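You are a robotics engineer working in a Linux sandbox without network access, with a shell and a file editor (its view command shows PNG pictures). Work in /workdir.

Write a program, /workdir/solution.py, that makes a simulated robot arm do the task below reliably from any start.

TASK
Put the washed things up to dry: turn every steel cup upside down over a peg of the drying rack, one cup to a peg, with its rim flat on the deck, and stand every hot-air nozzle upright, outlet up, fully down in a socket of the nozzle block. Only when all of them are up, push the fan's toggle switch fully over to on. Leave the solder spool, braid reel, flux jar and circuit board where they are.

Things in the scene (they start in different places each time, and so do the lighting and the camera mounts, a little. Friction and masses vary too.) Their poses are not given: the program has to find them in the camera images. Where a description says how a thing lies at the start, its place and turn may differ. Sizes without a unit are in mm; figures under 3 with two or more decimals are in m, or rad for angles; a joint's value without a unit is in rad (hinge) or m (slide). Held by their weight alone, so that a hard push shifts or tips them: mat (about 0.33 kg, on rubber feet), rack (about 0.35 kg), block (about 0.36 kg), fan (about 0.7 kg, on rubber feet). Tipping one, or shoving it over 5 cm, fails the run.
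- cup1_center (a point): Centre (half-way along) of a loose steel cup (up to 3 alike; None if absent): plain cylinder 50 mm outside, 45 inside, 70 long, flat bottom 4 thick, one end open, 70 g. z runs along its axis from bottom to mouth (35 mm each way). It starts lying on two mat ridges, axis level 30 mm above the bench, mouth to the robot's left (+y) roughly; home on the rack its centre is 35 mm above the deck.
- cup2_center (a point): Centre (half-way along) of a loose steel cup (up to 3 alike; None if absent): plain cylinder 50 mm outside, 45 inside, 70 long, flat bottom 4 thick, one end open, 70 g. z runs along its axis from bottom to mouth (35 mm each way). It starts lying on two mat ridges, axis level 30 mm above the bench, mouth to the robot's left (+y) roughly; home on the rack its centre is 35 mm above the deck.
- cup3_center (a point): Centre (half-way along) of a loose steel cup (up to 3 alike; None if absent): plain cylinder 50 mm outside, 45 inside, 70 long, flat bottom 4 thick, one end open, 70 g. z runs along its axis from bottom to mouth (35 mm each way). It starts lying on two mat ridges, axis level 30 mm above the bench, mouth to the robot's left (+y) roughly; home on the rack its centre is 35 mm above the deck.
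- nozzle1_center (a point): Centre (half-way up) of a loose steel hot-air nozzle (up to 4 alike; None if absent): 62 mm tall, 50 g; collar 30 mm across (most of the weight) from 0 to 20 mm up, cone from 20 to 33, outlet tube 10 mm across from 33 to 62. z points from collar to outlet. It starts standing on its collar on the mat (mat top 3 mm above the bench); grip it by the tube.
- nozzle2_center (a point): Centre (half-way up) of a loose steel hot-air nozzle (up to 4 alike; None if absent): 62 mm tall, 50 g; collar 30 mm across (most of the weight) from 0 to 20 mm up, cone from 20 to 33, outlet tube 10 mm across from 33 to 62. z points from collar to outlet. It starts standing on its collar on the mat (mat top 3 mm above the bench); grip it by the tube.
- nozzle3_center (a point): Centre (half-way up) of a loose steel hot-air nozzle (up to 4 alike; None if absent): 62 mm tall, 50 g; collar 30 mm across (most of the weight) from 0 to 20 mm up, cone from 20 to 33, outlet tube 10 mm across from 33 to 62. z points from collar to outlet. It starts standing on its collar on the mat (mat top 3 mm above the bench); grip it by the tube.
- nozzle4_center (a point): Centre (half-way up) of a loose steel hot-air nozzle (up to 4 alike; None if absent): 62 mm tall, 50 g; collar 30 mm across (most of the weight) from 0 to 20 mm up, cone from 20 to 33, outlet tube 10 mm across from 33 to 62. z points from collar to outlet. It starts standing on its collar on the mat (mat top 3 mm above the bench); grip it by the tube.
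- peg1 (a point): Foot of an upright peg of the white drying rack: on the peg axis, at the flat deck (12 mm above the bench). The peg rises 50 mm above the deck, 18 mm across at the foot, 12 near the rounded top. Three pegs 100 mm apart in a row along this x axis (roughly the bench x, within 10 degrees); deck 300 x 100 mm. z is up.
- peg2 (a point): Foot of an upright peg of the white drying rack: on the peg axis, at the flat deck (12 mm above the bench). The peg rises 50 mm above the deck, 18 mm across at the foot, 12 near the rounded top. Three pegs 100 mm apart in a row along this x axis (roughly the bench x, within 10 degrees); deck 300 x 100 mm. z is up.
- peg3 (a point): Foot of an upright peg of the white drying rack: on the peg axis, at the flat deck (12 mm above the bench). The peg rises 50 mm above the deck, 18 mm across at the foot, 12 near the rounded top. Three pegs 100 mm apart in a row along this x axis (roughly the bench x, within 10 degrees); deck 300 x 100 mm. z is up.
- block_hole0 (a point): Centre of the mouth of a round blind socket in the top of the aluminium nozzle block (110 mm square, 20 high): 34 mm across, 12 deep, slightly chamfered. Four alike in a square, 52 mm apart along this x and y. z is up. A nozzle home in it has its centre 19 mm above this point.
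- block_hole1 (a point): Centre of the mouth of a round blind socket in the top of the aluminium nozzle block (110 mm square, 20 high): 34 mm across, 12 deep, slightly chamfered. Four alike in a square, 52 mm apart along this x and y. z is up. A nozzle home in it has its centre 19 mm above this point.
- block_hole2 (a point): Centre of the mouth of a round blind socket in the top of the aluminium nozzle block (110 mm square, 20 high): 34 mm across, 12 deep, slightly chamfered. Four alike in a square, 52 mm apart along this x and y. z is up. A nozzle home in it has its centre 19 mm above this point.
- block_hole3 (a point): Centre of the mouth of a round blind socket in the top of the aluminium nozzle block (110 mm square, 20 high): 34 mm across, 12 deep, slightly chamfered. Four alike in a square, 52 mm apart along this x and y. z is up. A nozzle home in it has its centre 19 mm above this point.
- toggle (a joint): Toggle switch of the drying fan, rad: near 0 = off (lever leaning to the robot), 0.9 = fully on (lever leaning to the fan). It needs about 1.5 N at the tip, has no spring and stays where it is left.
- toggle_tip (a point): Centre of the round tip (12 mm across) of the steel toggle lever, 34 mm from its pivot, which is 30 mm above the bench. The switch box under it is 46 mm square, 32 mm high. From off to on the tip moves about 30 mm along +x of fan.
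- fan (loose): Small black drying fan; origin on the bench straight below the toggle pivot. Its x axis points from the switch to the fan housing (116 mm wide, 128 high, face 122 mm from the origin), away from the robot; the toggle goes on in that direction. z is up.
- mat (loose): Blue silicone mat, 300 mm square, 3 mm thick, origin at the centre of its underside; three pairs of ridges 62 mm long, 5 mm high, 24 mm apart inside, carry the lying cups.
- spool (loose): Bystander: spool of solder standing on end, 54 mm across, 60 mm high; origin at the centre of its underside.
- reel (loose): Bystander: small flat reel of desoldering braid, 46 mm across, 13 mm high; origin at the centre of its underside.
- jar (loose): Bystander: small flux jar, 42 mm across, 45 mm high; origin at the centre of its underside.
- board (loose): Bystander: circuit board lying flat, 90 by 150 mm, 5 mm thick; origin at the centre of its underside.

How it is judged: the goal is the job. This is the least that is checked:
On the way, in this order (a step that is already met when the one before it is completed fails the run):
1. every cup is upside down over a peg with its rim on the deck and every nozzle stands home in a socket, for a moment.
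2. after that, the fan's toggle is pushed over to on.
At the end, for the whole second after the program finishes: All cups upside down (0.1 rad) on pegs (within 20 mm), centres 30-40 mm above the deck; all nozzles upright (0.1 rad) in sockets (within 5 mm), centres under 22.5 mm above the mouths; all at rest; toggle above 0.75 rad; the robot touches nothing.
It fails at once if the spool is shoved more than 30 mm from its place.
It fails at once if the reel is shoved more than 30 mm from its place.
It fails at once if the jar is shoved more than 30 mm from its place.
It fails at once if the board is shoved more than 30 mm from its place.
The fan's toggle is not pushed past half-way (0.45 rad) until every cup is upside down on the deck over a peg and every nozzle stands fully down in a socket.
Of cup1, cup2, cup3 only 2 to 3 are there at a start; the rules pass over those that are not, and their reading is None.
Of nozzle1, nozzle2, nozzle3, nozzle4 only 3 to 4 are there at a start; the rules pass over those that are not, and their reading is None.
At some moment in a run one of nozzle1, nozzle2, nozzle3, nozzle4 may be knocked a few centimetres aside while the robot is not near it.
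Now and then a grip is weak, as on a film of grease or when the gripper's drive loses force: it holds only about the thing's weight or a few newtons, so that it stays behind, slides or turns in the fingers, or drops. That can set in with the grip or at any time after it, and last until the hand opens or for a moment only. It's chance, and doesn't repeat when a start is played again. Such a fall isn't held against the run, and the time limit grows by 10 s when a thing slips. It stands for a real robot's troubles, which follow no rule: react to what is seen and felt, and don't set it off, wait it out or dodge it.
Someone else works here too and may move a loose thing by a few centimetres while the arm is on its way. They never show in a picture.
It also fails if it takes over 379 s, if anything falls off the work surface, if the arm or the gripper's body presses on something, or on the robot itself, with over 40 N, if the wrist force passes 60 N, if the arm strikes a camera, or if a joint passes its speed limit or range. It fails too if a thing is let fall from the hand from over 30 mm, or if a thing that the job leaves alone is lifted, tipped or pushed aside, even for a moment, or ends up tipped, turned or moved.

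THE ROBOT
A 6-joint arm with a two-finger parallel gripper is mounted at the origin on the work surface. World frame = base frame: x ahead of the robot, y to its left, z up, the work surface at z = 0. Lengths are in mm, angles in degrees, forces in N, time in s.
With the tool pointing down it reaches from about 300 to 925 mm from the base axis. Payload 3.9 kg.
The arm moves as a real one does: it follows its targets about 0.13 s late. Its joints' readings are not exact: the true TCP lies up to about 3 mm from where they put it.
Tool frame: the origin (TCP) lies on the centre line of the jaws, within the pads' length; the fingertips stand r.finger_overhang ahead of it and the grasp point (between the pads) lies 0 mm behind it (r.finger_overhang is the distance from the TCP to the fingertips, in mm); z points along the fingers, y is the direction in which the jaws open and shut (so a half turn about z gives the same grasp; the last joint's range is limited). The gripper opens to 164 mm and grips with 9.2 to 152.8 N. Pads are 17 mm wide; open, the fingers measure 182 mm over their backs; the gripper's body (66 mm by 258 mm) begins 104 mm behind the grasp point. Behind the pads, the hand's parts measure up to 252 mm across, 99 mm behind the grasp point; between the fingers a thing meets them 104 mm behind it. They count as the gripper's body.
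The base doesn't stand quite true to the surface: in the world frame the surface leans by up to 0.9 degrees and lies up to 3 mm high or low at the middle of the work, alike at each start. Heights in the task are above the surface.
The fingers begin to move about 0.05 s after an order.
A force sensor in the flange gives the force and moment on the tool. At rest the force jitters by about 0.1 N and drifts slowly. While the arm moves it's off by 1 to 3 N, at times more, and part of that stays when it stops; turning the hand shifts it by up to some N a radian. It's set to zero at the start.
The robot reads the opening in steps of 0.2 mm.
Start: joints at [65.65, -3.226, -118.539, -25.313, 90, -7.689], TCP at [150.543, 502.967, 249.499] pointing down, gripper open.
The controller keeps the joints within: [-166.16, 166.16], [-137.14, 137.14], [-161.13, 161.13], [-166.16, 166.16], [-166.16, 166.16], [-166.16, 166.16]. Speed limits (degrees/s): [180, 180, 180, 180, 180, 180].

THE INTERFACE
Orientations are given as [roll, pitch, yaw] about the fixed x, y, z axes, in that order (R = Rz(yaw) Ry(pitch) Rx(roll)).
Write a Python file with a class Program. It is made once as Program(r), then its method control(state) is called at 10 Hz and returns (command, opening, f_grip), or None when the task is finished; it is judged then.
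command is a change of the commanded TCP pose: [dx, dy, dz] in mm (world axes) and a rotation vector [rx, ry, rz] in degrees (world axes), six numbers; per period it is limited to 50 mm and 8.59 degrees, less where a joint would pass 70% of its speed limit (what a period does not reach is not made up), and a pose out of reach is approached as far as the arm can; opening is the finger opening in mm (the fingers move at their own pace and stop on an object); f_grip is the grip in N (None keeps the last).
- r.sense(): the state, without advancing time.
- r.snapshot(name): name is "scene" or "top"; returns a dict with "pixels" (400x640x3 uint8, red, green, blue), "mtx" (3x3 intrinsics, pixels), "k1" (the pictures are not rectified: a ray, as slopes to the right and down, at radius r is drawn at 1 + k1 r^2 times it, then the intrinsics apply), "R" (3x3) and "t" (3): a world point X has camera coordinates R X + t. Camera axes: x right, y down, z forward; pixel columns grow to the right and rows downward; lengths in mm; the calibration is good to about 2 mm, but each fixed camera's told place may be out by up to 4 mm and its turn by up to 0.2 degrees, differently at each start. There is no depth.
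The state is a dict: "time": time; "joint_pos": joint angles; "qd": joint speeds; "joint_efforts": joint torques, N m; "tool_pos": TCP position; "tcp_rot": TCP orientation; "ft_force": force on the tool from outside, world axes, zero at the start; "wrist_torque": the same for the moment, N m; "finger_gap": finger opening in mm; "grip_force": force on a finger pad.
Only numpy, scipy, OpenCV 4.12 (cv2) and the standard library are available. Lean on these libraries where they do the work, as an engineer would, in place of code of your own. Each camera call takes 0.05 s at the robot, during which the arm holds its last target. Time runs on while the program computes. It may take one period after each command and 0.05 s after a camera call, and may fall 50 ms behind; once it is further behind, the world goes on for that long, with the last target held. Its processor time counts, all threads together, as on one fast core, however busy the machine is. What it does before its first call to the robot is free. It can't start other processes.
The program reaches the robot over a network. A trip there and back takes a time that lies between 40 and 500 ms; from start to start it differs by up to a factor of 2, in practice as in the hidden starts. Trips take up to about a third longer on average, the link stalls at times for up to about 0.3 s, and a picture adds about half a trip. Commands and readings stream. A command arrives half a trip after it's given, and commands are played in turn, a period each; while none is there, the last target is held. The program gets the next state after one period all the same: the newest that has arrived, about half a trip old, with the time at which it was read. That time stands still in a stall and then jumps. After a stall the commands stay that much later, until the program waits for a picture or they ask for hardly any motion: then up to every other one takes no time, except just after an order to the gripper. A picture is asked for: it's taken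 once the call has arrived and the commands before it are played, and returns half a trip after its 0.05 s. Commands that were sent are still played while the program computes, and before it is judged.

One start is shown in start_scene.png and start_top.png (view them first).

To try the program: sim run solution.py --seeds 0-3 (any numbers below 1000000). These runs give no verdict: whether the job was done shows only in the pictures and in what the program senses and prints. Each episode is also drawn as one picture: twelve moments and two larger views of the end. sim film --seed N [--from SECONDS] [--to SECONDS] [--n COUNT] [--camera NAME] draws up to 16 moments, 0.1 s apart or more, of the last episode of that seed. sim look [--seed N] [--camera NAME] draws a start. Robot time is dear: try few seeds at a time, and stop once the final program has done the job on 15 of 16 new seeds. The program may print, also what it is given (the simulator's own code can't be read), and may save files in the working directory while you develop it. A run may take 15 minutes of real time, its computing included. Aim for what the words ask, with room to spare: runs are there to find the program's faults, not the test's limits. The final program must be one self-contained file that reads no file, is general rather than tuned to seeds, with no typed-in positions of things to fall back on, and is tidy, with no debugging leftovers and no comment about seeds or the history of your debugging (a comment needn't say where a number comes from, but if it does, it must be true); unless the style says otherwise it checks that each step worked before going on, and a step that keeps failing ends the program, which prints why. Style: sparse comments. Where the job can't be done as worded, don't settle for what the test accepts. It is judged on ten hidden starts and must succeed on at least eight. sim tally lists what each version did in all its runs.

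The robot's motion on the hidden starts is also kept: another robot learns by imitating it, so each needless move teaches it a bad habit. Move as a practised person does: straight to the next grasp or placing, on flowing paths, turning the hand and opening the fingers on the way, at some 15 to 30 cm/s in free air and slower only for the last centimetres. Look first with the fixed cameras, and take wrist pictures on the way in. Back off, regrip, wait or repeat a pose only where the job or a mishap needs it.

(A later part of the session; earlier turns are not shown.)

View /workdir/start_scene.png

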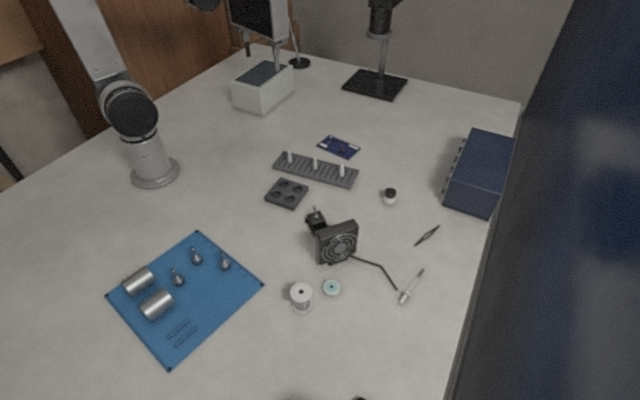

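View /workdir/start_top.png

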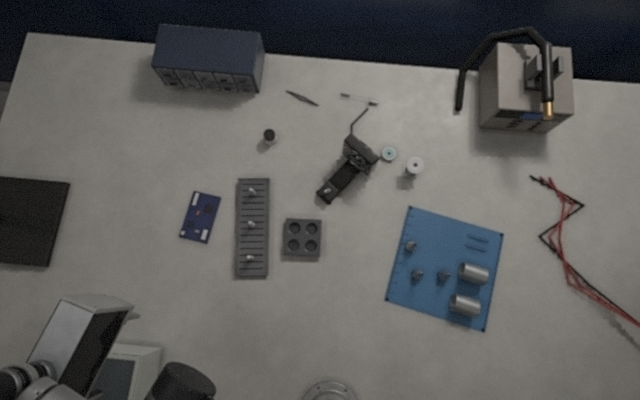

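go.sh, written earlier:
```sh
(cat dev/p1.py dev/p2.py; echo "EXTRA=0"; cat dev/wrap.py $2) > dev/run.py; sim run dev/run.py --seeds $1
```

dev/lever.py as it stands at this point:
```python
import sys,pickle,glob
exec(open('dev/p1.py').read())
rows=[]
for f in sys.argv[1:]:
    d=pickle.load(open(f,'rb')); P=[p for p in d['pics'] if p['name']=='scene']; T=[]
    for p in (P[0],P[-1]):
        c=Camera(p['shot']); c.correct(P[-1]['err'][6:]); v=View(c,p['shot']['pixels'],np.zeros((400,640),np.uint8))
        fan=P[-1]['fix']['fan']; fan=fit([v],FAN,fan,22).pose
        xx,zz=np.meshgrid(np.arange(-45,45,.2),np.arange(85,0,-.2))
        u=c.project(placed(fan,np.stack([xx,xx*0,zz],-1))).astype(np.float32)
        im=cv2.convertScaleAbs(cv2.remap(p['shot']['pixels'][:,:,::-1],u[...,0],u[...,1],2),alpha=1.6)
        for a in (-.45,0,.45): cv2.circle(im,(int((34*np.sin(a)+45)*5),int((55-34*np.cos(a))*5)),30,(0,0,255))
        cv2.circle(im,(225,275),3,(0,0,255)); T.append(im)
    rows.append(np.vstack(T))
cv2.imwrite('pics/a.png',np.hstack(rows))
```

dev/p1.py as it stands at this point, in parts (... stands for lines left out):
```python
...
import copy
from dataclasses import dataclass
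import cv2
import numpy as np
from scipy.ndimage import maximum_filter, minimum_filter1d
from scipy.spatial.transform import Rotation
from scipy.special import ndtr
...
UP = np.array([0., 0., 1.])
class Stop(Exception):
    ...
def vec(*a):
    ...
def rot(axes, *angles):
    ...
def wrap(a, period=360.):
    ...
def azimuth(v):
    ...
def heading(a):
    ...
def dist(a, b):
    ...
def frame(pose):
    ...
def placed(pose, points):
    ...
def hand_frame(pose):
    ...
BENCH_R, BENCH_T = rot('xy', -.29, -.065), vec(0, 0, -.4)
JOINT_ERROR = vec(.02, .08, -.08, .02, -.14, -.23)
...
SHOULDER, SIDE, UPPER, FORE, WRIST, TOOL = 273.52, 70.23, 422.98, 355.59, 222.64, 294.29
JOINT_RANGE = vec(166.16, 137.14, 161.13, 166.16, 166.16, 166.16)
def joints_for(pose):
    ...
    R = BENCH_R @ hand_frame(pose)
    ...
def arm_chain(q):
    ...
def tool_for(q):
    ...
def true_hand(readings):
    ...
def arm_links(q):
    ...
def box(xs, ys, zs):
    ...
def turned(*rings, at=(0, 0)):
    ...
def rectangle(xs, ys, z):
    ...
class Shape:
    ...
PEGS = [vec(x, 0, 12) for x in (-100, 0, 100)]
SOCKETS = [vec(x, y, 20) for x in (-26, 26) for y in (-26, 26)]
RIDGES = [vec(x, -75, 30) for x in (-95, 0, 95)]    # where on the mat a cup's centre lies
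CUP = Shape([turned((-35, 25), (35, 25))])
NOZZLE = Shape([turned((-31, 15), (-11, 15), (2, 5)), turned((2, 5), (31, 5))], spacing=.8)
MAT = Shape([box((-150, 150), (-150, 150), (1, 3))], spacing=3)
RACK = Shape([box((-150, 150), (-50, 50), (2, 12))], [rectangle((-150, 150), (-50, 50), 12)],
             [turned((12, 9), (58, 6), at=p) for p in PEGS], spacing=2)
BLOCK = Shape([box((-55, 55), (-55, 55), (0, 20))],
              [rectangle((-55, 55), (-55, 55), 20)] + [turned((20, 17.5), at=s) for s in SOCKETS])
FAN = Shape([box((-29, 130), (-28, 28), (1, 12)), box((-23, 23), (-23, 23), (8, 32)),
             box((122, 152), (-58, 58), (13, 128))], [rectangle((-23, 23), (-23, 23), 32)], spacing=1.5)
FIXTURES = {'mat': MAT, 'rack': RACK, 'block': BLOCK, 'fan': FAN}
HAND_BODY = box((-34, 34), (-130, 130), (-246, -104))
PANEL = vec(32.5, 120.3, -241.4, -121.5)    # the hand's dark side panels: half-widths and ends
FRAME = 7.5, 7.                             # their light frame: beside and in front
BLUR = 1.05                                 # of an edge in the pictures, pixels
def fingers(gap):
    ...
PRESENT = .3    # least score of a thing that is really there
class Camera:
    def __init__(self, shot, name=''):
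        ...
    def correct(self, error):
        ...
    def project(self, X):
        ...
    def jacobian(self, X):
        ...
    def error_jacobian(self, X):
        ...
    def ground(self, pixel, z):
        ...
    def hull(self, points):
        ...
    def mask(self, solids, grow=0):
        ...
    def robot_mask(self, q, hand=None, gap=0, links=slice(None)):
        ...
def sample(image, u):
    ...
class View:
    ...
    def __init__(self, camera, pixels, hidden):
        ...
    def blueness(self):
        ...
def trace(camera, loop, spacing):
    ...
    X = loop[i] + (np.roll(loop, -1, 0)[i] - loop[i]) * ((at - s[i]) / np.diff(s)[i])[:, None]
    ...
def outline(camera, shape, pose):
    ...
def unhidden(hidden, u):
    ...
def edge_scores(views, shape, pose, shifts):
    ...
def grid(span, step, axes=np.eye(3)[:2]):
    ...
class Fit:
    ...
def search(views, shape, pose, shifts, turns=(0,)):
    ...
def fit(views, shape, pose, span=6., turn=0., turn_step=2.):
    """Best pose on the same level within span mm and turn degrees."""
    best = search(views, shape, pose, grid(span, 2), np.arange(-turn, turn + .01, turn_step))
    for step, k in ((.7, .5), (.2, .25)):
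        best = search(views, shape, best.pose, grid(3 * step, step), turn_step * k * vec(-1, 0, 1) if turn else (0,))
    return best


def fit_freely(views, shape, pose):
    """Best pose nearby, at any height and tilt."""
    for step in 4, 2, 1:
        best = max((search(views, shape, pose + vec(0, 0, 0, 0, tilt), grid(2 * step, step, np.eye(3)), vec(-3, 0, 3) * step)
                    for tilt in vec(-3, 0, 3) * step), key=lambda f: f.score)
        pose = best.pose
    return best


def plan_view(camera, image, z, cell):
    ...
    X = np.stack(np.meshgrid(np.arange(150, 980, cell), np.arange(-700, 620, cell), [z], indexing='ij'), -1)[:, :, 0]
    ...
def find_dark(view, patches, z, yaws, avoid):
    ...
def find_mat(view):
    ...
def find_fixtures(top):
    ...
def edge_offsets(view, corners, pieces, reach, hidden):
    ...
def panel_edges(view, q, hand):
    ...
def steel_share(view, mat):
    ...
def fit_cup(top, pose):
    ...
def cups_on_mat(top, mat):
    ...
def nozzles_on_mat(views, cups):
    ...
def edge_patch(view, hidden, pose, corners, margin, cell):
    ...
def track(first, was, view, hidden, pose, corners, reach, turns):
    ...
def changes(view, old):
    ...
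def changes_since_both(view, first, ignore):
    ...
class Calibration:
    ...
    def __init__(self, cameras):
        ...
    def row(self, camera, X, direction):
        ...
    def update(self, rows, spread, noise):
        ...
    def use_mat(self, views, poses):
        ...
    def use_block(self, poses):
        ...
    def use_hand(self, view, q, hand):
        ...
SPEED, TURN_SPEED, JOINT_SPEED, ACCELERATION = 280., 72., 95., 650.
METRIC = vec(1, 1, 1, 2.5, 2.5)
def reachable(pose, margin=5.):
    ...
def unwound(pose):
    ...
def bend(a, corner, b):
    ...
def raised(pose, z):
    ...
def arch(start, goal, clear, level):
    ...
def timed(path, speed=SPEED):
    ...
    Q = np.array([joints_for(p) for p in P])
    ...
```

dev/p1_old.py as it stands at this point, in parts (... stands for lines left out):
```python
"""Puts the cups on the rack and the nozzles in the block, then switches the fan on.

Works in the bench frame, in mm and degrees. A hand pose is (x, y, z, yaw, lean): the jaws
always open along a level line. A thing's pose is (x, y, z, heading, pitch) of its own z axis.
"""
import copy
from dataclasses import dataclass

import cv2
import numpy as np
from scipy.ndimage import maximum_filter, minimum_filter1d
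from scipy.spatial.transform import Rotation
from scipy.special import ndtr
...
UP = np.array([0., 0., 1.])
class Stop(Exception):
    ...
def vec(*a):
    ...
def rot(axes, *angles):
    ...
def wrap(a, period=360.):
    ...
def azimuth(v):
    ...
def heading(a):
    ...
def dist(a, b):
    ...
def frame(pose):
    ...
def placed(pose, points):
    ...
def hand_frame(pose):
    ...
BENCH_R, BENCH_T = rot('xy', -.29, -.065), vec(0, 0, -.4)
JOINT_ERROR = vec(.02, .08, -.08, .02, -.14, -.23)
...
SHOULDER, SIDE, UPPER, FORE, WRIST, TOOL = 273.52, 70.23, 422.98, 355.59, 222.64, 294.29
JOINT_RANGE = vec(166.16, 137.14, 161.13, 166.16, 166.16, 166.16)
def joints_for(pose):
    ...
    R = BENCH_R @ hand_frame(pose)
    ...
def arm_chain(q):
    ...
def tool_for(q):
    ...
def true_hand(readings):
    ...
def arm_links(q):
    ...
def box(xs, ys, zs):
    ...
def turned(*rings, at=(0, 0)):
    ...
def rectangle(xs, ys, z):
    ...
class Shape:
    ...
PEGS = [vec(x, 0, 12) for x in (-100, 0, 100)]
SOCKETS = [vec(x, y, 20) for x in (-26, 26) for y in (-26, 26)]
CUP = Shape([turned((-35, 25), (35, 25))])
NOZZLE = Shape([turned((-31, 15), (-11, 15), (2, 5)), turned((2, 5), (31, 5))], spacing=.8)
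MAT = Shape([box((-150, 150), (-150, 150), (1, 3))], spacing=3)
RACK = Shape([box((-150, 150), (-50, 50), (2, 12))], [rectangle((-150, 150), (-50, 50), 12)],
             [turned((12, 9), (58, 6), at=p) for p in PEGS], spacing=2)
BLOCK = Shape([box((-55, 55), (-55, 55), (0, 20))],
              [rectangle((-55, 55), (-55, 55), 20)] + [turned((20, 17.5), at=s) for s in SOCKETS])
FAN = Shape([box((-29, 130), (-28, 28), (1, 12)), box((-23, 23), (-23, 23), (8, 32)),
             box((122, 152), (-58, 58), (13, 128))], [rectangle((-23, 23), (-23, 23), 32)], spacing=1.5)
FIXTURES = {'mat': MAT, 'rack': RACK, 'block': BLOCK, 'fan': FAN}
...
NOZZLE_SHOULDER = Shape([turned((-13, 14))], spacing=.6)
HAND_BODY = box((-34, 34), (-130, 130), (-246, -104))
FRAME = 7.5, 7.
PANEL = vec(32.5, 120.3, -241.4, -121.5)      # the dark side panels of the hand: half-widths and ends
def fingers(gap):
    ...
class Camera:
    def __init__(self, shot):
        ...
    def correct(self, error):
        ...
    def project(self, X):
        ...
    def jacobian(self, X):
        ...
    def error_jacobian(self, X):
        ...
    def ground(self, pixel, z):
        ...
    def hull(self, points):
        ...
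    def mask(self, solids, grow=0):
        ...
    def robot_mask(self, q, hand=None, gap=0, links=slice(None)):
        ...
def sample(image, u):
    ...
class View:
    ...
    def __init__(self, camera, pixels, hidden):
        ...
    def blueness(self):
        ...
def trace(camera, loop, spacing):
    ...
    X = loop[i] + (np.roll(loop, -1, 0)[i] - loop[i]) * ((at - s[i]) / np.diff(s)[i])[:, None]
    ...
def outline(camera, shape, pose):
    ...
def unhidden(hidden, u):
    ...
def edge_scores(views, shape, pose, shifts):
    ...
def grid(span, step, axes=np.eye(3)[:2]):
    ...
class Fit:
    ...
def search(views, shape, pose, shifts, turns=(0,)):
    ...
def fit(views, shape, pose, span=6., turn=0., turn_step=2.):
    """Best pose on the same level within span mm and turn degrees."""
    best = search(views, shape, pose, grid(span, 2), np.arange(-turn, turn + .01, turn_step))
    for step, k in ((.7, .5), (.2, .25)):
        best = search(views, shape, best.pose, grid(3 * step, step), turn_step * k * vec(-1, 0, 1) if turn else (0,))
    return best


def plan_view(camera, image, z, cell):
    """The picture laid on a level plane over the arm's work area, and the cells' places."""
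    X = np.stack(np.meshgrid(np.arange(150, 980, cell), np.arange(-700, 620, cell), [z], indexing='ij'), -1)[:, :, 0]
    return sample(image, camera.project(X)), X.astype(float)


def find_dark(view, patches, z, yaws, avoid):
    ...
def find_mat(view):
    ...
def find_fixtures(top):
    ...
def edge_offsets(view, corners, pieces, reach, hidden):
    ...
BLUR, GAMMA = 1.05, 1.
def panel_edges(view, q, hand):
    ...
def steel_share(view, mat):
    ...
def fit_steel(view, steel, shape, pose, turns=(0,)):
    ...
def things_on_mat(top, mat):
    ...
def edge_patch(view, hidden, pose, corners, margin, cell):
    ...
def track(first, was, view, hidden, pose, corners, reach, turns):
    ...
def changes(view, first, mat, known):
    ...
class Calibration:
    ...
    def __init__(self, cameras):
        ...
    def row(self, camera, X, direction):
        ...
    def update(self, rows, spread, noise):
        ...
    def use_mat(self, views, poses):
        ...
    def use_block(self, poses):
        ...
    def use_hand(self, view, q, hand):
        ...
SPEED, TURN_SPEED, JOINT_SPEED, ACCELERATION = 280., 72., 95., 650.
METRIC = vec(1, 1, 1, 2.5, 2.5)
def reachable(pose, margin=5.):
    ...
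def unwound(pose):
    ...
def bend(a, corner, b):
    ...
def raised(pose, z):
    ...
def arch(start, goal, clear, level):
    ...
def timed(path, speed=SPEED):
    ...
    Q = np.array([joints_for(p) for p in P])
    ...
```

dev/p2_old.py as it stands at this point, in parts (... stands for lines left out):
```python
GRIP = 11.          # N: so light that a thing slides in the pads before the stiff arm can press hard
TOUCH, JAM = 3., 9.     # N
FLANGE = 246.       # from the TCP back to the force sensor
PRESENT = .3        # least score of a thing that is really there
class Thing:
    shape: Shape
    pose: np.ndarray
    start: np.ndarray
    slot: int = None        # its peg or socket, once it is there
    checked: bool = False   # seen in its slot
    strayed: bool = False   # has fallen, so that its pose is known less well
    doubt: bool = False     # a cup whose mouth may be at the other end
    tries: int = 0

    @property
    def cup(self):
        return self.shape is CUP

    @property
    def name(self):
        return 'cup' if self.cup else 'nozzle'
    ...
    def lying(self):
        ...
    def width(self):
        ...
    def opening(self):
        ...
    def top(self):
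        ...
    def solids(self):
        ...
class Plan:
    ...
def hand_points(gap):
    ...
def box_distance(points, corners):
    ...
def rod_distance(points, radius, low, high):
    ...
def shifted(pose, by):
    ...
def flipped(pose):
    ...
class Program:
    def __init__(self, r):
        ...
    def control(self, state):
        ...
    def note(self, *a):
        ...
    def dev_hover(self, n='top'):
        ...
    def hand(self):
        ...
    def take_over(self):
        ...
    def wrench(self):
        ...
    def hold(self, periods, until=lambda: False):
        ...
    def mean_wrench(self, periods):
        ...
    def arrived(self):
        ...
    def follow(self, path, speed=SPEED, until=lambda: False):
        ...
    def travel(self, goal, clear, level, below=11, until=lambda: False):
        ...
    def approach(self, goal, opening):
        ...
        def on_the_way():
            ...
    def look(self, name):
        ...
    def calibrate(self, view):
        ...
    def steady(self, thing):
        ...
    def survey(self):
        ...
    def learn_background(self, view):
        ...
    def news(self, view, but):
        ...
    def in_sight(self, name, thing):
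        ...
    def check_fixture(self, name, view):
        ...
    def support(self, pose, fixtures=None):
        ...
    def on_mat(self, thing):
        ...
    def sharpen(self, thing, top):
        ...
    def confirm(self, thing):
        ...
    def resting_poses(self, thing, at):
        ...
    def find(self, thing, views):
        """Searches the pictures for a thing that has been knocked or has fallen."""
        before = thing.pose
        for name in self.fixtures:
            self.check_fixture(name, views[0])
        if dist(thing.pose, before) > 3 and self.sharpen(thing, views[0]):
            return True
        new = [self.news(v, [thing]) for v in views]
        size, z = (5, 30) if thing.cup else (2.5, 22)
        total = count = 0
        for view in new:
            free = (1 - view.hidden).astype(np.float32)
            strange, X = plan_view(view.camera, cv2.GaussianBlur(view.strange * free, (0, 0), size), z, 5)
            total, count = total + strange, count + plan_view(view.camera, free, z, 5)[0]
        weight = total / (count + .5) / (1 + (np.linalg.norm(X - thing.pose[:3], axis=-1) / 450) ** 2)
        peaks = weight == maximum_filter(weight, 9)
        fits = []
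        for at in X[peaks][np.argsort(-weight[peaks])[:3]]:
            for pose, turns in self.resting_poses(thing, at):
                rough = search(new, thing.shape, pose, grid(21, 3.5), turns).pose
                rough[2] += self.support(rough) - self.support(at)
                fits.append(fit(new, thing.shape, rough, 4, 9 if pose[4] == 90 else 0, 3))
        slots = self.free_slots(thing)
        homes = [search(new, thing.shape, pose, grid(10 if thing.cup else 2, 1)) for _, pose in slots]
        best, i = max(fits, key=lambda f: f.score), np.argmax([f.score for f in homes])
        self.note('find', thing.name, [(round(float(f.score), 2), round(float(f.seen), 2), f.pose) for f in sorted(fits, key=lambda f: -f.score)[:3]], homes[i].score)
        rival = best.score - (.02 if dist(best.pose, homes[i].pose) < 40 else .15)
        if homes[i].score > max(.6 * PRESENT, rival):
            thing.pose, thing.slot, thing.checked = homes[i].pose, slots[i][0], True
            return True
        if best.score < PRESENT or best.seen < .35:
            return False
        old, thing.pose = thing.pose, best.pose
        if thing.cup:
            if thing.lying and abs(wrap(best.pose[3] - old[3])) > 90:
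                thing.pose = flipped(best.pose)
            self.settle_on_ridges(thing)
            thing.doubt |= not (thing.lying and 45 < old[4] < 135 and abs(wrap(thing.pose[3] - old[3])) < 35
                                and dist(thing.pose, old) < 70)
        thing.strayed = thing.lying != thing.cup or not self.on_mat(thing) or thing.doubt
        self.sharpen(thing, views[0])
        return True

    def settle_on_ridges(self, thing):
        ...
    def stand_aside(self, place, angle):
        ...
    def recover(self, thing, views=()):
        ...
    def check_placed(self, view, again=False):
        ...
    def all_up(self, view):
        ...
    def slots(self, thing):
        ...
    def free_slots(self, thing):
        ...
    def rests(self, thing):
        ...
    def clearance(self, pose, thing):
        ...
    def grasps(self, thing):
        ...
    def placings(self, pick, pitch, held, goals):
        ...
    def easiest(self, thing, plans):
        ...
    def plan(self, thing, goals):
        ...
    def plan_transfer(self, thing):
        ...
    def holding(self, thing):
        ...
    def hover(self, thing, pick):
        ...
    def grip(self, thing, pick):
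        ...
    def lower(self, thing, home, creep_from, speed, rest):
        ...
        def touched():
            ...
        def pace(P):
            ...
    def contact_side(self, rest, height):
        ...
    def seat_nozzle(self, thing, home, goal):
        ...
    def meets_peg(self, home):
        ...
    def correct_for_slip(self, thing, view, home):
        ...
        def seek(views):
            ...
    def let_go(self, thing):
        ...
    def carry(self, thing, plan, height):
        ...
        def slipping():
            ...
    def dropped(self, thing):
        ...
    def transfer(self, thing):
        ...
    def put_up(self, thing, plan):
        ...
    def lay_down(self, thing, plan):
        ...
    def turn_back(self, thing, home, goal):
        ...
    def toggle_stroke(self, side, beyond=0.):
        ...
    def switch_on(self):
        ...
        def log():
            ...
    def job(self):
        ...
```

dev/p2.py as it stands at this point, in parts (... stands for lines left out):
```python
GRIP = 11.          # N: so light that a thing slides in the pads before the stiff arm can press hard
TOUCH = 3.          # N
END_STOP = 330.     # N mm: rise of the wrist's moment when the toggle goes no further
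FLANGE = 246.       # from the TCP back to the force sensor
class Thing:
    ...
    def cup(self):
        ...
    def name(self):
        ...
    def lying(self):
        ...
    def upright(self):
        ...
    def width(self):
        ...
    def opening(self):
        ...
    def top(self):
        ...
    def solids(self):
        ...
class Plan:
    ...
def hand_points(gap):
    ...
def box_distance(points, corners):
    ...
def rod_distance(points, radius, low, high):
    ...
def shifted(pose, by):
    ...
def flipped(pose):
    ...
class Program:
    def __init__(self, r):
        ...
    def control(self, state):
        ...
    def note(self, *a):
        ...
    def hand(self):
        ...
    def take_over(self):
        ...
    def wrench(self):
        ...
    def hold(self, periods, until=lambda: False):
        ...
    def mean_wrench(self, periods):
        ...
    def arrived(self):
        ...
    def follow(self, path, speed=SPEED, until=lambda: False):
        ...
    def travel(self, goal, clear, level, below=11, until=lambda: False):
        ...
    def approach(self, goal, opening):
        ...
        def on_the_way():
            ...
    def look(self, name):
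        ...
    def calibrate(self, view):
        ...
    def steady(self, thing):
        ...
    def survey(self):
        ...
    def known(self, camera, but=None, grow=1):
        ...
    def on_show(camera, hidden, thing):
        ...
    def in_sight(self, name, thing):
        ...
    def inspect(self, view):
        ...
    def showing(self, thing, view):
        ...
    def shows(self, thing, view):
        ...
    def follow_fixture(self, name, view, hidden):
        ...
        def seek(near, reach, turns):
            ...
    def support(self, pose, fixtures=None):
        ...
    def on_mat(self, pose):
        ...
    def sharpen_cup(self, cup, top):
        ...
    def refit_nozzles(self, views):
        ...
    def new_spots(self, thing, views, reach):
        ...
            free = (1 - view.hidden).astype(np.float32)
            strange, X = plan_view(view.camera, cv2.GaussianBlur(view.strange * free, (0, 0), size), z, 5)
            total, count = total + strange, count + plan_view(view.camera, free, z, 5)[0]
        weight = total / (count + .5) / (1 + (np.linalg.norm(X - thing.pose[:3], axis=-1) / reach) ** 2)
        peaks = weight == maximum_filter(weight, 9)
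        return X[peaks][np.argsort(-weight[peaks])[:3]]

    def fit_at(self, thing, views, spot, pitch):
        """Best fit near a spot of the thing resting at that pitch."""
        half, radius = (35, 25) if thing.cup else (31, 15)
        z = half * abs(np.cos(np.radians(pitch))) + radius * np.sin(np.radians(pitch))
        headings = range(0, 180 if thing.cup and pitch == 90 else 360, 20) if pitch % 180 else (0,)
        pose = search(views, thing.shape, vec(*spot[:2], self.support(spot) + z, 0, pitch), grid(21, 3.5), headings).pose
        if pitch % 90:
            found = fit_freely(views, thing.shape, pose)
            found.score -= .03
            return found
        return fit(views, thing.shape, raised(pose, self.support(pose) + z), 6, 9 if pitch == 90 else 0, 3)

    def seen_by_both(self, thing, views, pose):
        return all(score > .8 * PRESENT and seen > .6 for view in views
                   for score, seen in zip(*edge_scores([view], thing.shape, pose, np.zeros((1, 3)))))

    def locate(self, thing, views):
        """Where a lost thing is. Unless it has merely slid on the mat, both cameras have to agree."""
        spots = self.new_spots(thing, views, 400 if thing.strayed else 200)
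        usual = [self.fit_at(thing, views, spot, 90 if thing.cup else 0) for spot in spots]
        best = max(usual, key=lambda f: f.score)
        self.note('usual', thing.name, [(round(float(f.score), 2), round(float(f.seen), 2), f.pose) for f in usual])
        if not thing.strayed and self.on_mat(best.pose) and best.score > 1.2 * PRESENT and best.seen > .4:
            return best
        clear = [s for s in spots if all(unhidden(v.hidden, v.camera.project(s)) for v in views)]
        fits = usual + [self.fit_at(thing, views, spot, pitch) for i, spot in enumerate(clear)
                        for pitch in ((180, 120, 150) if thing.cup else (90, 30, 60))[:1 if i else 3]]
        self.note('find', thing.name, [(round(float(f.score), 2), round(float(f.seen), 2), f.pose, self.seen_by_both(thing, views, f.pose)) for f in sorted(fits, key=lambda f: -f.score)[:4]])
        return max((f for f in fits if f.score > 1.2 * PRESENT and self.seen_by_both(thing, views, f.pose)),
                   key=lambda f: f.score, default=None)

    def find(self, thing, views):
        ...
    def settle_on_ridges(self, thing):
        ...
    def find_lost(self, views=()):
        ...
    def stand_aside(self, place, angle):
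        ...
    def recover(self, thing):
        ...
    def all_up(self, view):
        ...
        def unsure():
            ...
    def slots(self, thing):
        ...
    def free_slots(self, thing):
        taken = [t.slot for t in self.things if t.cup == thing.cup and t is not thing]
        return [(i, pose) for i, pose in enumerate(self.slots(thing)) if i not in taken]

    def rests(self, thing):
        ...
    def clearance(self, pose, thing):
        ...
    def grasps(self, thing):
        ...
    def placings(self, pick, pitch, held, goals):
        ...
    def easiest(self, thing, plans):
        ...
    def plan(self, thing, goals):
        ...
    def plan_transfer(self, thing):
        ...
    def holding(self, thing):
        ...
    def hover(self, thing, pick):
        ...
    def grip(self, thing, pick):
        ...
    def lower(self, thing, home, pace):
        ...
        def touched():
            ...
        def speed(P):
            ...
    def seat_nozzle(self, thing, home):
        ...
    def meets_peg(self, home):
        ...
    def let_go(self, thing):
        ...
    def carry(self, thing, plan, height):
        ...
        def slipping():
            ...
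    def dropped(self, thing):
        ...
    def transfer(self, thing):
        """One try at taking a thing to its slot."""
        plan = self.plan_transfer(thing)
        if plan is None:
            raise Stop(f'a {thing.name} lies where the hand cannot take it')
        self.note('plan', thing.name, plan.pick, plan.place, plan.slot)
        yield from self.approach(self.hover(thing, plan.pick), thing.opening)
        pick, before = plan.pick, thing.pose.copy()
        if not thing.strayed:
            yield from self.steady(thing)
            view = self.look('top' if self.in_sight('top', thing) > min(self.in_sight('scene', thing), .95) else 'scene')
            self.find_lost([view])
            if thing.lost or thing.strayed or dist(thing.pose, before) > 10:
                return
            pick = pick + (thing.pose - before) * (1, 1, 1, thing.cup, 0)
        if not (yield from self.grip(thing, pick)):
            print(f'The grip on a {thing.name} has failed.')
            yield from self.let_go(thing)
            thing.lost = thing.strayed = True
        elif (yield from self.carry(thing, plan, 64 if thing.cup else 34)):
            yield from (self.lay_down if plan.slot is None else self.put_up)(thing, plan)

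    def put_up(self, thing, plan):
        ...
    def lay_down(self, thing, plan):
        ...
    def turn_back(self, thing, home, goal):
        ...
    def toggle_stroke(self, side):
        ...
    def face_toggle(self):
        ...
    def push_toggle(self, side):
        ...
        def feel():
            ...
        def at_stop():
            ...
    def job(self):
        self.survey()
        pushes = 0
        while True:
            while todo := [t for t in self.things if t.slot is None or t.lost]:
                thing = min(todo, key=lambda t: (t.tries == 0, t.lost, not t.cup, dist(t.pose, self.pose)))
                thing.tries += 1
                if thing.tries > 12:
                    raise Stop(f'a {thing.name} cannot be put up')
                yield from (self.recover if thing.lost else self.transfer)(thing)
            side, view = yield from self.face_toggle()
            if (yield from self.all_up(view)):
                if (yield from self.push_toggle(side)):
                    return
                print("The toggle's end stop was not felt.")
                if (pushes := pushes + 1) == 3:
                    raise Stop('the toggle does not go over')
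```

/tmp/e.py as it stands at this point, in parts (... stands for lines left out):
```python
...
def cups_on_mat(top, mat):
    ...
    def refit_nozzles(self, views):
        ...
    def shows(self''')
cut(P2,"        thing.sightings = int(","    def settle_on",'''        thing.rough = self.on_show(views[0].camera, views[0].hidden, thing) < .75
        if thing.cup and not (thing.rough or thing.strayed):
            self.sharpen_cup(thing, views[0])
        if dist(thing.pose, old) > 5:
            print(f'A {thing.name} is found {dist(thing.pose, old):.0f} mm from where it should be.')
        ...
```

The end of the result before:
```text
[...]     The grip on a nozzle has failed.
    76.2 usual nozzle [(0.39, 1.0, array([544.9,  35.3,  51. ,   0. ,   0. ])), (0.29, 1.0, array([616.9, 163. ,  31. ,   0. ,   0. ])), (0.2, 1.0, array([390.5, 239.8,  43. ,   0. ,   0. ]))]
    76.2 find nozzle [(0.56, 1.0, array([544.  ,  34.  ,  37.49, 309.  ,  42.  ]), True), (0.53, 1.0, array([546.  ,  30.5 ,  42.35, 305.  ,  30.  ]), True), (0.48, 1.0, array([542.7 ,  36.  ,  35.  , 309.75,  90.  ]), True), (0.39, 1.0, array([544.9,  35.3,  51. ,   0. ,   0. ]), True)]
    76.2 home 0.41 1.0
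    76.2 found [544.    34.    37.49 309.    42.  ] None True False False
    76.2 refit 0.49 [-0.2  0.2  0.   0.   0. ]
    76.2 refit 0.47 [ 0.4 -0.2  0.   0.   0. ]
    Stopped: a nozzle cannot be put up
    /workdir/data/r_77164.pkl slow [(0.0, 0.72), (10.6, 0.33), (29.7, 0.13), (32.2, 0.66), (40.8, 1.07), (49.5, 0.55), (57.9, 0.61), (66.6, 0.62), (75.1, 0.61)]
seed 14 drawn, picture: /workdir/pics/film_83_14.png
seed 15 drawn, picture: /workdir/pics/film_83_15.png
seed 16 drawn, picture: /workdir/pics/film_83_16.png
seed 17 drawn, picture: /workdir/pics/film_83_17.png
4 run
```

```bash
cd /workdir; mkdir -p data/d2; mv data/r_*.pkl data/d2/; python3 - <<'E'
import pickle
exec(open('dev/p1.py').read())
np.set_printoptions(precision=1,suppress=True)
rows=[]
for f,t,poses in (('55379',48,[(421,46.5,20.3,321,30),(408.3,37,15,209.5,90)]),('29788',33,[(475.5,-139.5,14.5,283,51),(477.8,-151.6,18,283.75,90)]),('77164',32.5,[(544,33,42.5,309,39),(542.3,36.4,35,309.75,90)]),('69531',33,[(414,22.8,35,188,90),(435.1,18,51,0,0)])):
    d=pickle.load(open('data/d2/r_%s.pkl'%f,'rb')); P=[p for p in d['pics'] if p['state']['time']>=t][:2]; T=[]
    print(f,placed(P[0]['fix']['block'],SOCKETS),[n for n in d['notes'] if n[1]=='grip' and n[0]>t][:2])
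    for p in P:
        c=Camera(p['shot']); c.correct(p['err'].reshape(2,6)[int(p['name']=='scene')])
        u0=c.project(vec(*poses[0][:3]))-20; Z=8; M=np.array([[Z,0,-Z*u0[0]],[0,Z,-Z*u0[1]]])
        a=cv2.convertScaleAbs(cv2.warpAffine(p['shot']['pixels'][:,:,::-1],M,(320,320),flags=2),alpha=1.3); T.append(a.copy())
        for q,col in zip(poses,((0,0,255),(0,255,0))):
            b=a.copy()
            for u in outline(c,NOZZLE,vec(*q))[0][::2]: cv2.circle(b,np.int32((u-u0)*Z+.5),1,col,-1)
            T.append(b)
    rows.append(np.hstack(T))
cv2.imwrite('pics/a.png',np.vstack(rows))
E
```

View /workdir/pics/a.png

```text
55379 [[476.1  86.3  20. ]
 [472.9 138.2  20. ]
 [528.   89.5  20. ]
 [524.8 141.4  20. ]] [(53.325, 'grip', 1.9529999999999998, 0.0), (61.225, 'grip', 1.9529999999999998, 0.0)]
29788 [[439.9 -45.5  20. ]
 [438.    6.5  20. ]
 [491.8 -43.7  20. ]
 [490.    8.3  20. ]] [(39.0833, 'grip', 5.859, 0.6480723534727417), (47.0917, 'grip', 0.651, 0.0)]
77164 [[482.7  50.   20. ]
 [483.2 102.   20. ]
 [534.7  49.5  20. ]
 [535.2 101.5  20. ]] [(38.2167, 'grip', 6.944, 0.0), (47.0167, 'grip', 1.9529999999999998, 0.0)]
69531 [[431.4  26.4  20. ]
 [433.2  78.4  20. ]
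 [483.4  24.6  20. ]
 [485.2  76.6  20. ]] [(40.0583, 'grip', 9.548, 11.04295939207077), (51.8, 'grip', 9.548, 10.999294370412827)]
```

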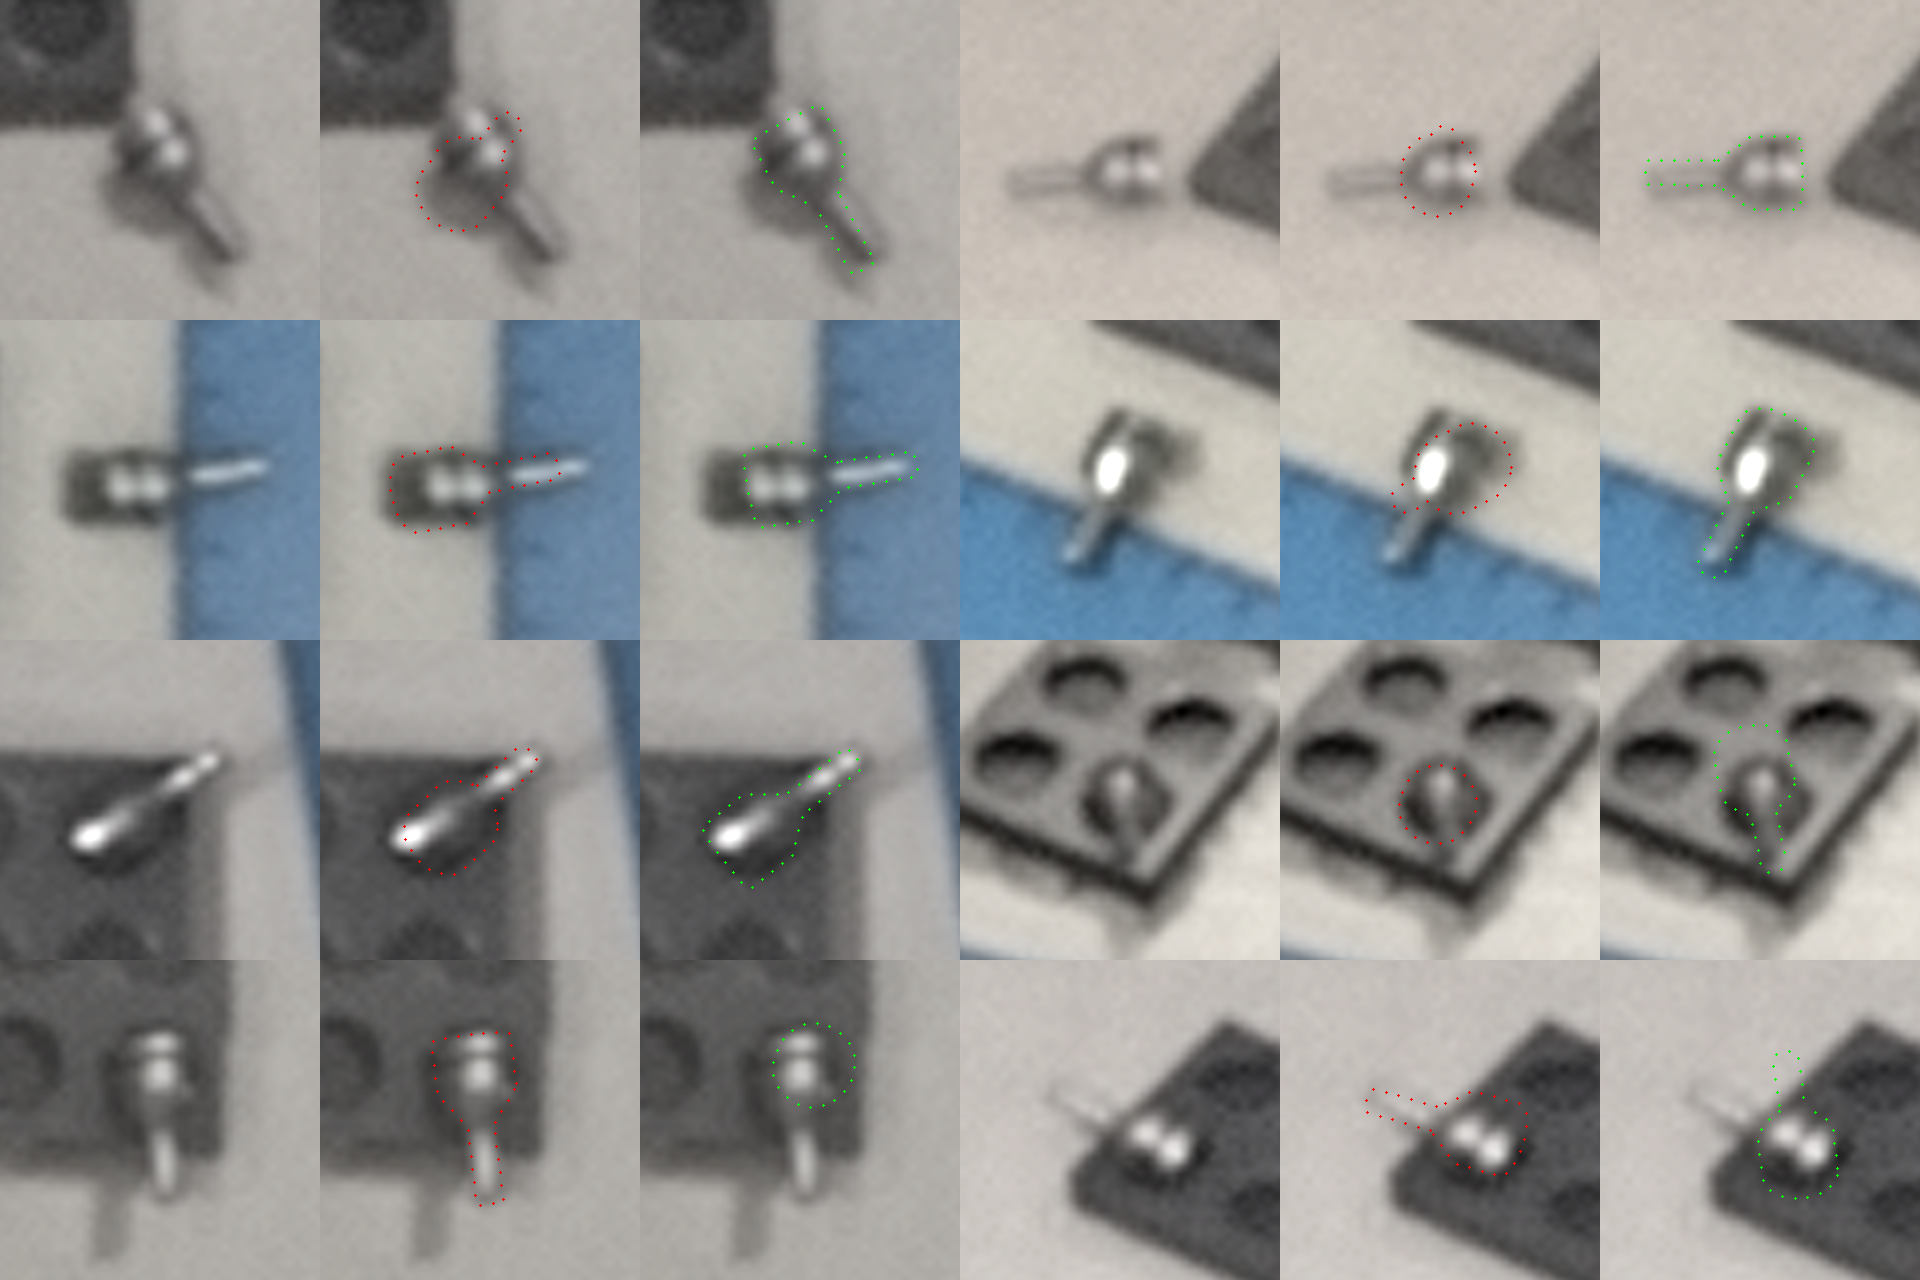

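```bash
cd /workdir; cat > /tmp/e.py <<'E'
exec(open('dev/ed.py').read())
cut(P1,"def fit_freely(","def plan_view(")
sub(P1,"from dataclasses import dataclass","from dataclasses import dataclass, field")
sub(P2,"    tries: int = 0\n","    tries: int = 0\n    misses: list = field(default_factory=list)      # poses at which the fingers found nothing\n")
cut(P2,"    def fit_at(","    def seen_by_both(",'''    def fit_at(self, thing, views, spot, pitch):
        """Best fit near a spot of the thing standing or lying."""
        z = ((35, 25) if thing.cup else (31, 15))[pitch == 90]
        headings = range(0, 180 if thing.cup else 360, 20) if pitch == 90 else (0,)
        pose = search(views, thing.shape, vec(*spot[:2], self.support(spot) + z, 0, pitch), grid(24, 3.5), headings).pose
        return fit(views, thing.shape, raised(pose, self.support(pose) + z), 6, 9 if pitch == 90 else 0, 3)

    def fits_askew(self, thing, views, spots):
        """Fits of a nozzle that lies across a socket or is wedged in it."""
        for _, home in [] if thing.cup else self.free_slots(thing):
            if any(dist(home, spot) < 35 for spot in spots):
                for pitch, z in (70, 24), (25, 22):
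                    poses = [vec(*home[:2], z, turn, pitch) for turn in range(0, 360, 10)]
                    yield max((search(views, NOZZLE, shifted(p, 21 * frame(p)[:, 2]), grid(2, 2, np.eye(3))) for p in poses),
                              key=lambda f: f.score)

''')
cut(P2,"        fits = usual + ","        self.note('find'",'''        fits = [*usual, *(self.fit_at(thing, views, spot, 180 if thing.cup else 90) for spot in clear),
                *self.fits_askew(thing, views, clear)]
        for f in fits:
            f.score -= .06 * (f.pose[4] == 25) + .07 * sum(p[4] == f.pose[4] and dist(p, f.pose) < 8 for p in thing.misses)
''')
sub(P2,"            thing.lost = thing.strayed = True\n","            thing.lost = thing.strayed = True\n            thing.misses.append(thing.pose.copy())\n")
sub(P2,"""        taken = [t.slot for t in self.things if t.cup == thing.cup and t is not thing]
        return [(i, pose) for i, pose in enumerate(self.slots(thing)) if i not in taken]""",
"""        others = [t for t in self.things if not (t is thing or t is self.load or t.lost and t.slot is None)]
        return [(i, pose) for i, pose in enumerate(self.slots(thing))
                if all(dist(pose, t.pose) > (58 if thing.cup else 36) for t in others)]""")
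sub(P2,"(t.tries == 0, t.lost, not t.cup,","(not t.strayed, t.tries == 0, t.lost, not t.cup,")
sub(P2,"print(f'A {thing.name} is found {dist(thing.pose, old):.0f} mm from where it should be.')","print(f'A {thing.name} is found {dist(thing.pose, old):.0f} mm from where it was.')")
E
python3 /tmp/e.py; sed -i 's/^SALT=0; WHICH=.*/SALT=0; WHICH={True:0,False:1}/' dev/drop.py
bash dev/go.sh 14,16,17,18 dev/drop.py > /tmp/o.txt; grep -v "fixture\|calib\|sharpen\|waiting\|moved .* [01]\|placed\|touch cup\|plan cup\|usual\|refit" /tmp/o.txt | cut -c1-300
```

```text
seed 14: ran (50.76 s, 1.65 s of it while the program computed)
  peaks (forces smoothed over 0.04 s; joint_speed as a share of its limit): {'wrist_N': 24.6, 'joint_speed': 0.47}; upsets: ['nozzle3 knocked at 45.9 s']
  printed:
    37.8 plan nozzle [ 454.46 -204.48   61.    -45.      0.  ] [473.37 136.39  66.   -45.     0.  ] 1
    TEST DROP 43.925 [468.31  45.55 138.9  -45.     0.  ]
    A nozzle has fallen.
    48.0 missing nozzle top
    48.4 find nozzle [(0.58, 1.0, array([392.5,  51.6,  15. , 212.5,  90. ]), True), (0.53, 1.0, array([ 443.9, -222.4,   34. ,    0. ,    0. ]), True), (0.46, 1.0, array([401.9,  65.9,  31. ,   0. ,   0. ]), True), (0.41, 1.0, array([ 429.5, -211.5,   18. ,  144.5,   90. ]), True)]
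    A nozzle is found 117 mm from where it was.
    48.4 found [392.5  51.6  15.  212.5  90. ] None True False False
    A nozzle is found 53 mm from where it was.
    48.4 found [ 443.5 -222.2   34.     0.     0. ] None False False False
    Stopped: a nozzle lies where the hand cannot take it
    /workdir/data/r_55379.pkl slow [(0.0, 0.69), (11.9, 0.22), (47.4, 0.51)]
seed 16: ran (39.88 s, 1.66 s of it while the program computed)
  peaks (forces smoothed over 0.04 s; joint_speed as a share of its limit): {'wrist_N': 21.27, 'joint_speed': 0.49}; upsets: ['rack was moved 20 mm at 3.4 s']
  printed:
    The rack has been moved.
    A cup has stayed behind.
    28.7 plan nozzle [ 439.63 -190.92   61.    -45.      0.  ] [438.     5.95  66.   -45.     0.  ] 1
    TEST DROP 33.8167 [ 439.12 -118.4   139.43  -45.      0.  ]
    A nozzle has fallen.
    37.7 find nozzle [(0.65, 1.0, array([490.4 , -84.1 ,  15.  ,  17.75,  90.  ]), True), (0.46, 1.0, array([470.9, -90.9,  31. ,   0. ,   0. ]), True), (0.27, 1.0, array([599.2, 229.9,  31. ,   0. ,   0. ]), False), (0.24, 1.0, array([607.2, 215.6,  15. , 306. ,  90. ]), False)]
    A nozzle is found 104 mm from where it was.
    37.7 found [490.4  -84.1   15.    17.75  90.  ] None True False False
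    Stopped: a nozzle lies where the hand cannot take it
    /workdir/data/r_29788.pkl slow [(0.0, 0.66), (6.1, 0.22), (11.5, 0.19), (36.6, 0.44)]
seed 17: ran (89.68 s, 2.6 s of it while the program computed)
  peaks (forces smoothed over 0.04 s; joint_speed as a share of its limit): {'wrist_N': 24.38, 'joint_speed': 0.46}; upsets: ['nozzle3 knocked at 39.4 s']
  printed:
    23.7 plan nozzle [626.61 -54.75  61.   120.     0.  ] [483.47  97.98  66.   120.     0.  ] 1
    TEST DROP 28.825 [518.07  61.2  136.28 120.     0.  ]
    A nozzle has fallen.
    33.4 find nozzle [(0.47, 1.0, array([533. ,  26. ,  35. , 247.5,  90. ]), True), (0.45, 1.0, array([531.71,  24.81,  29.18, 260.  ,  70.  ]), True), (0.38, 1.0, array([538.17,  39.9 ,  39.03, 290.  ,  25.  ]), True), (0.37, 1.0, array([539.2,  38.2,  51. ,   0. ,   0. ]), True)]
    33.4 home 0.37 1.0
    A nozzle is found 87 mm from where it was.
    33.4 found [533.   26.   35.  247.5  90. ] None True False False
    33.4 plan nozzle [524.96   6.6   38.    67.5  -15.  ] [646.6  -87.72  57.8   67.5   50.  ] None
    42.3 touch nozzle 4.56 [646.6  -87.72  57.8   67.5   50.  ] [   -0.94     1.77    12.38 -1987.89  1247.42  -381.24]
    45.6 missing nozzle top
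    45.6 missing nozzle top
    A nozzle is found 42 mm from where it was.
    46.1 found [ 488.7 -177.3   34.     0.     0. ] None False False False
    A nozzle is found 208 mm from where it was.
    46.1 found [648.9 -81.3  34.    0.    0. ] None False False False
    46.1 find nozzle [(0.45, 1.0, array([ 444.2, -173.5,   34. ,    0. ,    0. ]), True), (0.42, 1.0, array([512.  ,  14.1 ,  15.  , 349.75,  90.  ]), True), (0.36, 1.0, array([ 432.7 , -163.8 ,   18.  ,  139.25,   90.  ]), True), (0.3, 1.0, array([491.2,  16.7,  31. ,   0. ,   0. ]), True)]
    A nozzle is found 224 mm from where it was.
    46.1 found [ 444.2 -173.5   34.     0.     0. ] None True False False
    46.1 plan nozzle [ 444.2 -173.5   61.   120.     0. ] [484.38  98.2   66.   120.     0.  ] 1
    56.1 touch nozzle -0.85 [484.44  98.32  66.   120.     0.  ] [-0.34  0.56  3.49 76.67 18.23  3.41]
    56.4 plan nozzle [537.61 -92.9   61.   135.     0.  ] [536.44  98.32  66.   135.     0.  ] 3
    64.3 touch nozzle -0.26 [536.44  98.32  66.   135.     0.  ] [ -0.24   0.8    3.34 354.25   5.67 -15.1 ]
    64.6 plan nozzle [649.3  -80.71  61.   120.     0.  ] [484.44  46.32  66.   120.     0.  ] 0
    72.5 touch nozzle -0.3 [484.44  46.32  66.   120.     0.  ] [ -1.19  -0.04   6.28  36.29 389.41   5.63]
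    72.8 plan nozzle [ 488.6  -176.92   61.    120.      0.  ] [536.44  46.32  66.   120.     0.  ] 2
    80.8 touch nozzle -0.69 [536.44  46.32  66.   120.     0.  ] [ -0.79   1.84   8.56 235.82 300.27  31.19]
    86.9 toggle True [ 110.  783.  296.  485.  473.  355.  115.   -3.  -53. -160. -186. -234. -465. -206.  -83.]
    /workdir/data/r_77164.pkl slow [(0.0, 0.63), (10.6, 0.34), (29.7, 0.15), (32.3, 0.53), (45.0, 0.64), (53.0, 0.14)]
seed 18: ran (94.67 s, 2.88 s of it while the program computed)
  peaks (forces smoothed over 0.04 s; joint_speed as a share of its limit): {'wrist_N': 24.16, 'joint_speed': 0.47}; upsets: ['rack was moved 35 mm at 3.1 s', 'nozzle2 knocked at 9.3 s']
  printed:
    The rack has been moved.
    11.2 missing nozzle scene
    A nozzle is found 56 mm from where it was.
    11.7 found [ 459.4 -248.7   34.     0.     0. ] None False False False
    25.3 plan nozzle [ 616.74 -114.71   61.    120.      0.  ] [443.13 124.02  66.   120.     0.  ] 1
    TEST DROP 31.2 [462.61  97.18 130.08 120.     0.  ]
    A nozzle has fallen.
    35.1 find nozzle [(0.5, 1.0, array([430.37,  62.02,  31.18, 210.  ,  70.  ]), True), (0.49, 1.0, array([431.7,  61.7,  35. , 198.5,  90. ]), True), (0.39, 1.0, array([435.2,  75.3,  51. ,   0. ,   0. ]), True), (0.37, 1.0, array([451.8 ,  68.85,  43.03, 340.  ,  25.  ]), True)]
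    35.1 home 0.35 1.0
    A nozzle is found 63 mm from where it was.
    35.1 found [430.37  62.02  31.18 210.    70.  ] None True False False
    35.1 plan nozzle [413.28  52.16  41.36  30.     0.  ] [ 506.11 -166.95   58.65   30.     45.  ] None
    44.0 touch nozzle -1.89 [ 506.11 -166.95   58.65   30.     45.  ] [  -0.29   -0.31    3.79 -338.63  753.28  -61.71]
    A nozzle is found 16 mm from where it was.
    47.3 found [ 525.7 -155.2   34.     0.     0. ] None False False False
    47.3 plan nozzle [ 525.9 -155.2   61.   135.     0. ] [442.74 123.81  66.   135.     0.  ] 1
    56.5 touch nozzle -0.73 [442.64 123.23  66.   135.     0.  ] [  -2.18   -0.49   11.01 -159.61  651.38   -6.58]
    56.8 plan nozzle [ 429.35 -215.     61.    120.      0.  ] [494.56 125.95  66.   120.     0.  ] 3
    A nozzle has stayed behind.
    61.1 plan nozzle [ 429.35 -215.     61.    120.      0.  ] [494.56 125.95  66.   120.     0.  ] 3
    68.7 touch nozzle [] [494.56 125.95  66.   120.     0.  ] [   0.86   -0.32    1.91   36.26 -103.79   -0.08]
    A nozzle was not felt to reach its place.
    69.0 plan nozzle [ 563.93 -234.51   61.    120.      0.  ] [445.36  71.3   66.   120.     0.  ] 0
    77.3 touch nozzle -0.53 [445.36  71.3   66.   120.     0.  ] [ -0.59   0.41   6.21  73.03 325.7  -10.93]
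    77.6 plan nozzle [ 460.96 -248.7    61.    120.      0.  ] [497.29  74.02  66.   120.     0.  ] 2
    79.9 missing nozzle scene
    80.2 find nozzle [(0.42, 1.0, array([442.4,  71.7,  51. ,   0. ,   0. ]), True), (0.38, 1.0, array([464.95,  68.44,  29.18, 350.  ,  70.  ]), True), (0.36, 1.0, array([453.85,  68.83,  41.03, 340.  ,  25.  ]), True), (0.35, 1.0, array([463.2,  68.7,  35. ,  -9. ,  90. ]), True)]
    80.2 home 0.41 1.0
    86.5 touch nozzle -0.54 [497.44  74.58  66.   120.     0.  ] [ -2.76  -0.37  11.08 -55.14 620.13 -18.43]
    92.1 toggle True [  27.  -10.    9.  849.  739.  286.   78.   -1.  -68. -129. -208. -272. -364. -416.   97.]
    /workdir/data/r_16501.pkl slow [(0.0, 0.64), (5.5, 0.21), (10.9, 0.36), (34.5, 0.52), (46.5, 0.27), (79.5, 0.44)]
seed 14 drawn, picture: /workdir/pics/film_87_14.png
seed 16 drawn, picture: /workdir/pics/film_87_16.png
seed 17 drawn, picture: /workdir/pics/film_87_17.png
seed 18 drawn, picture: /workdir/pics/film_87_18.png
4 run
```

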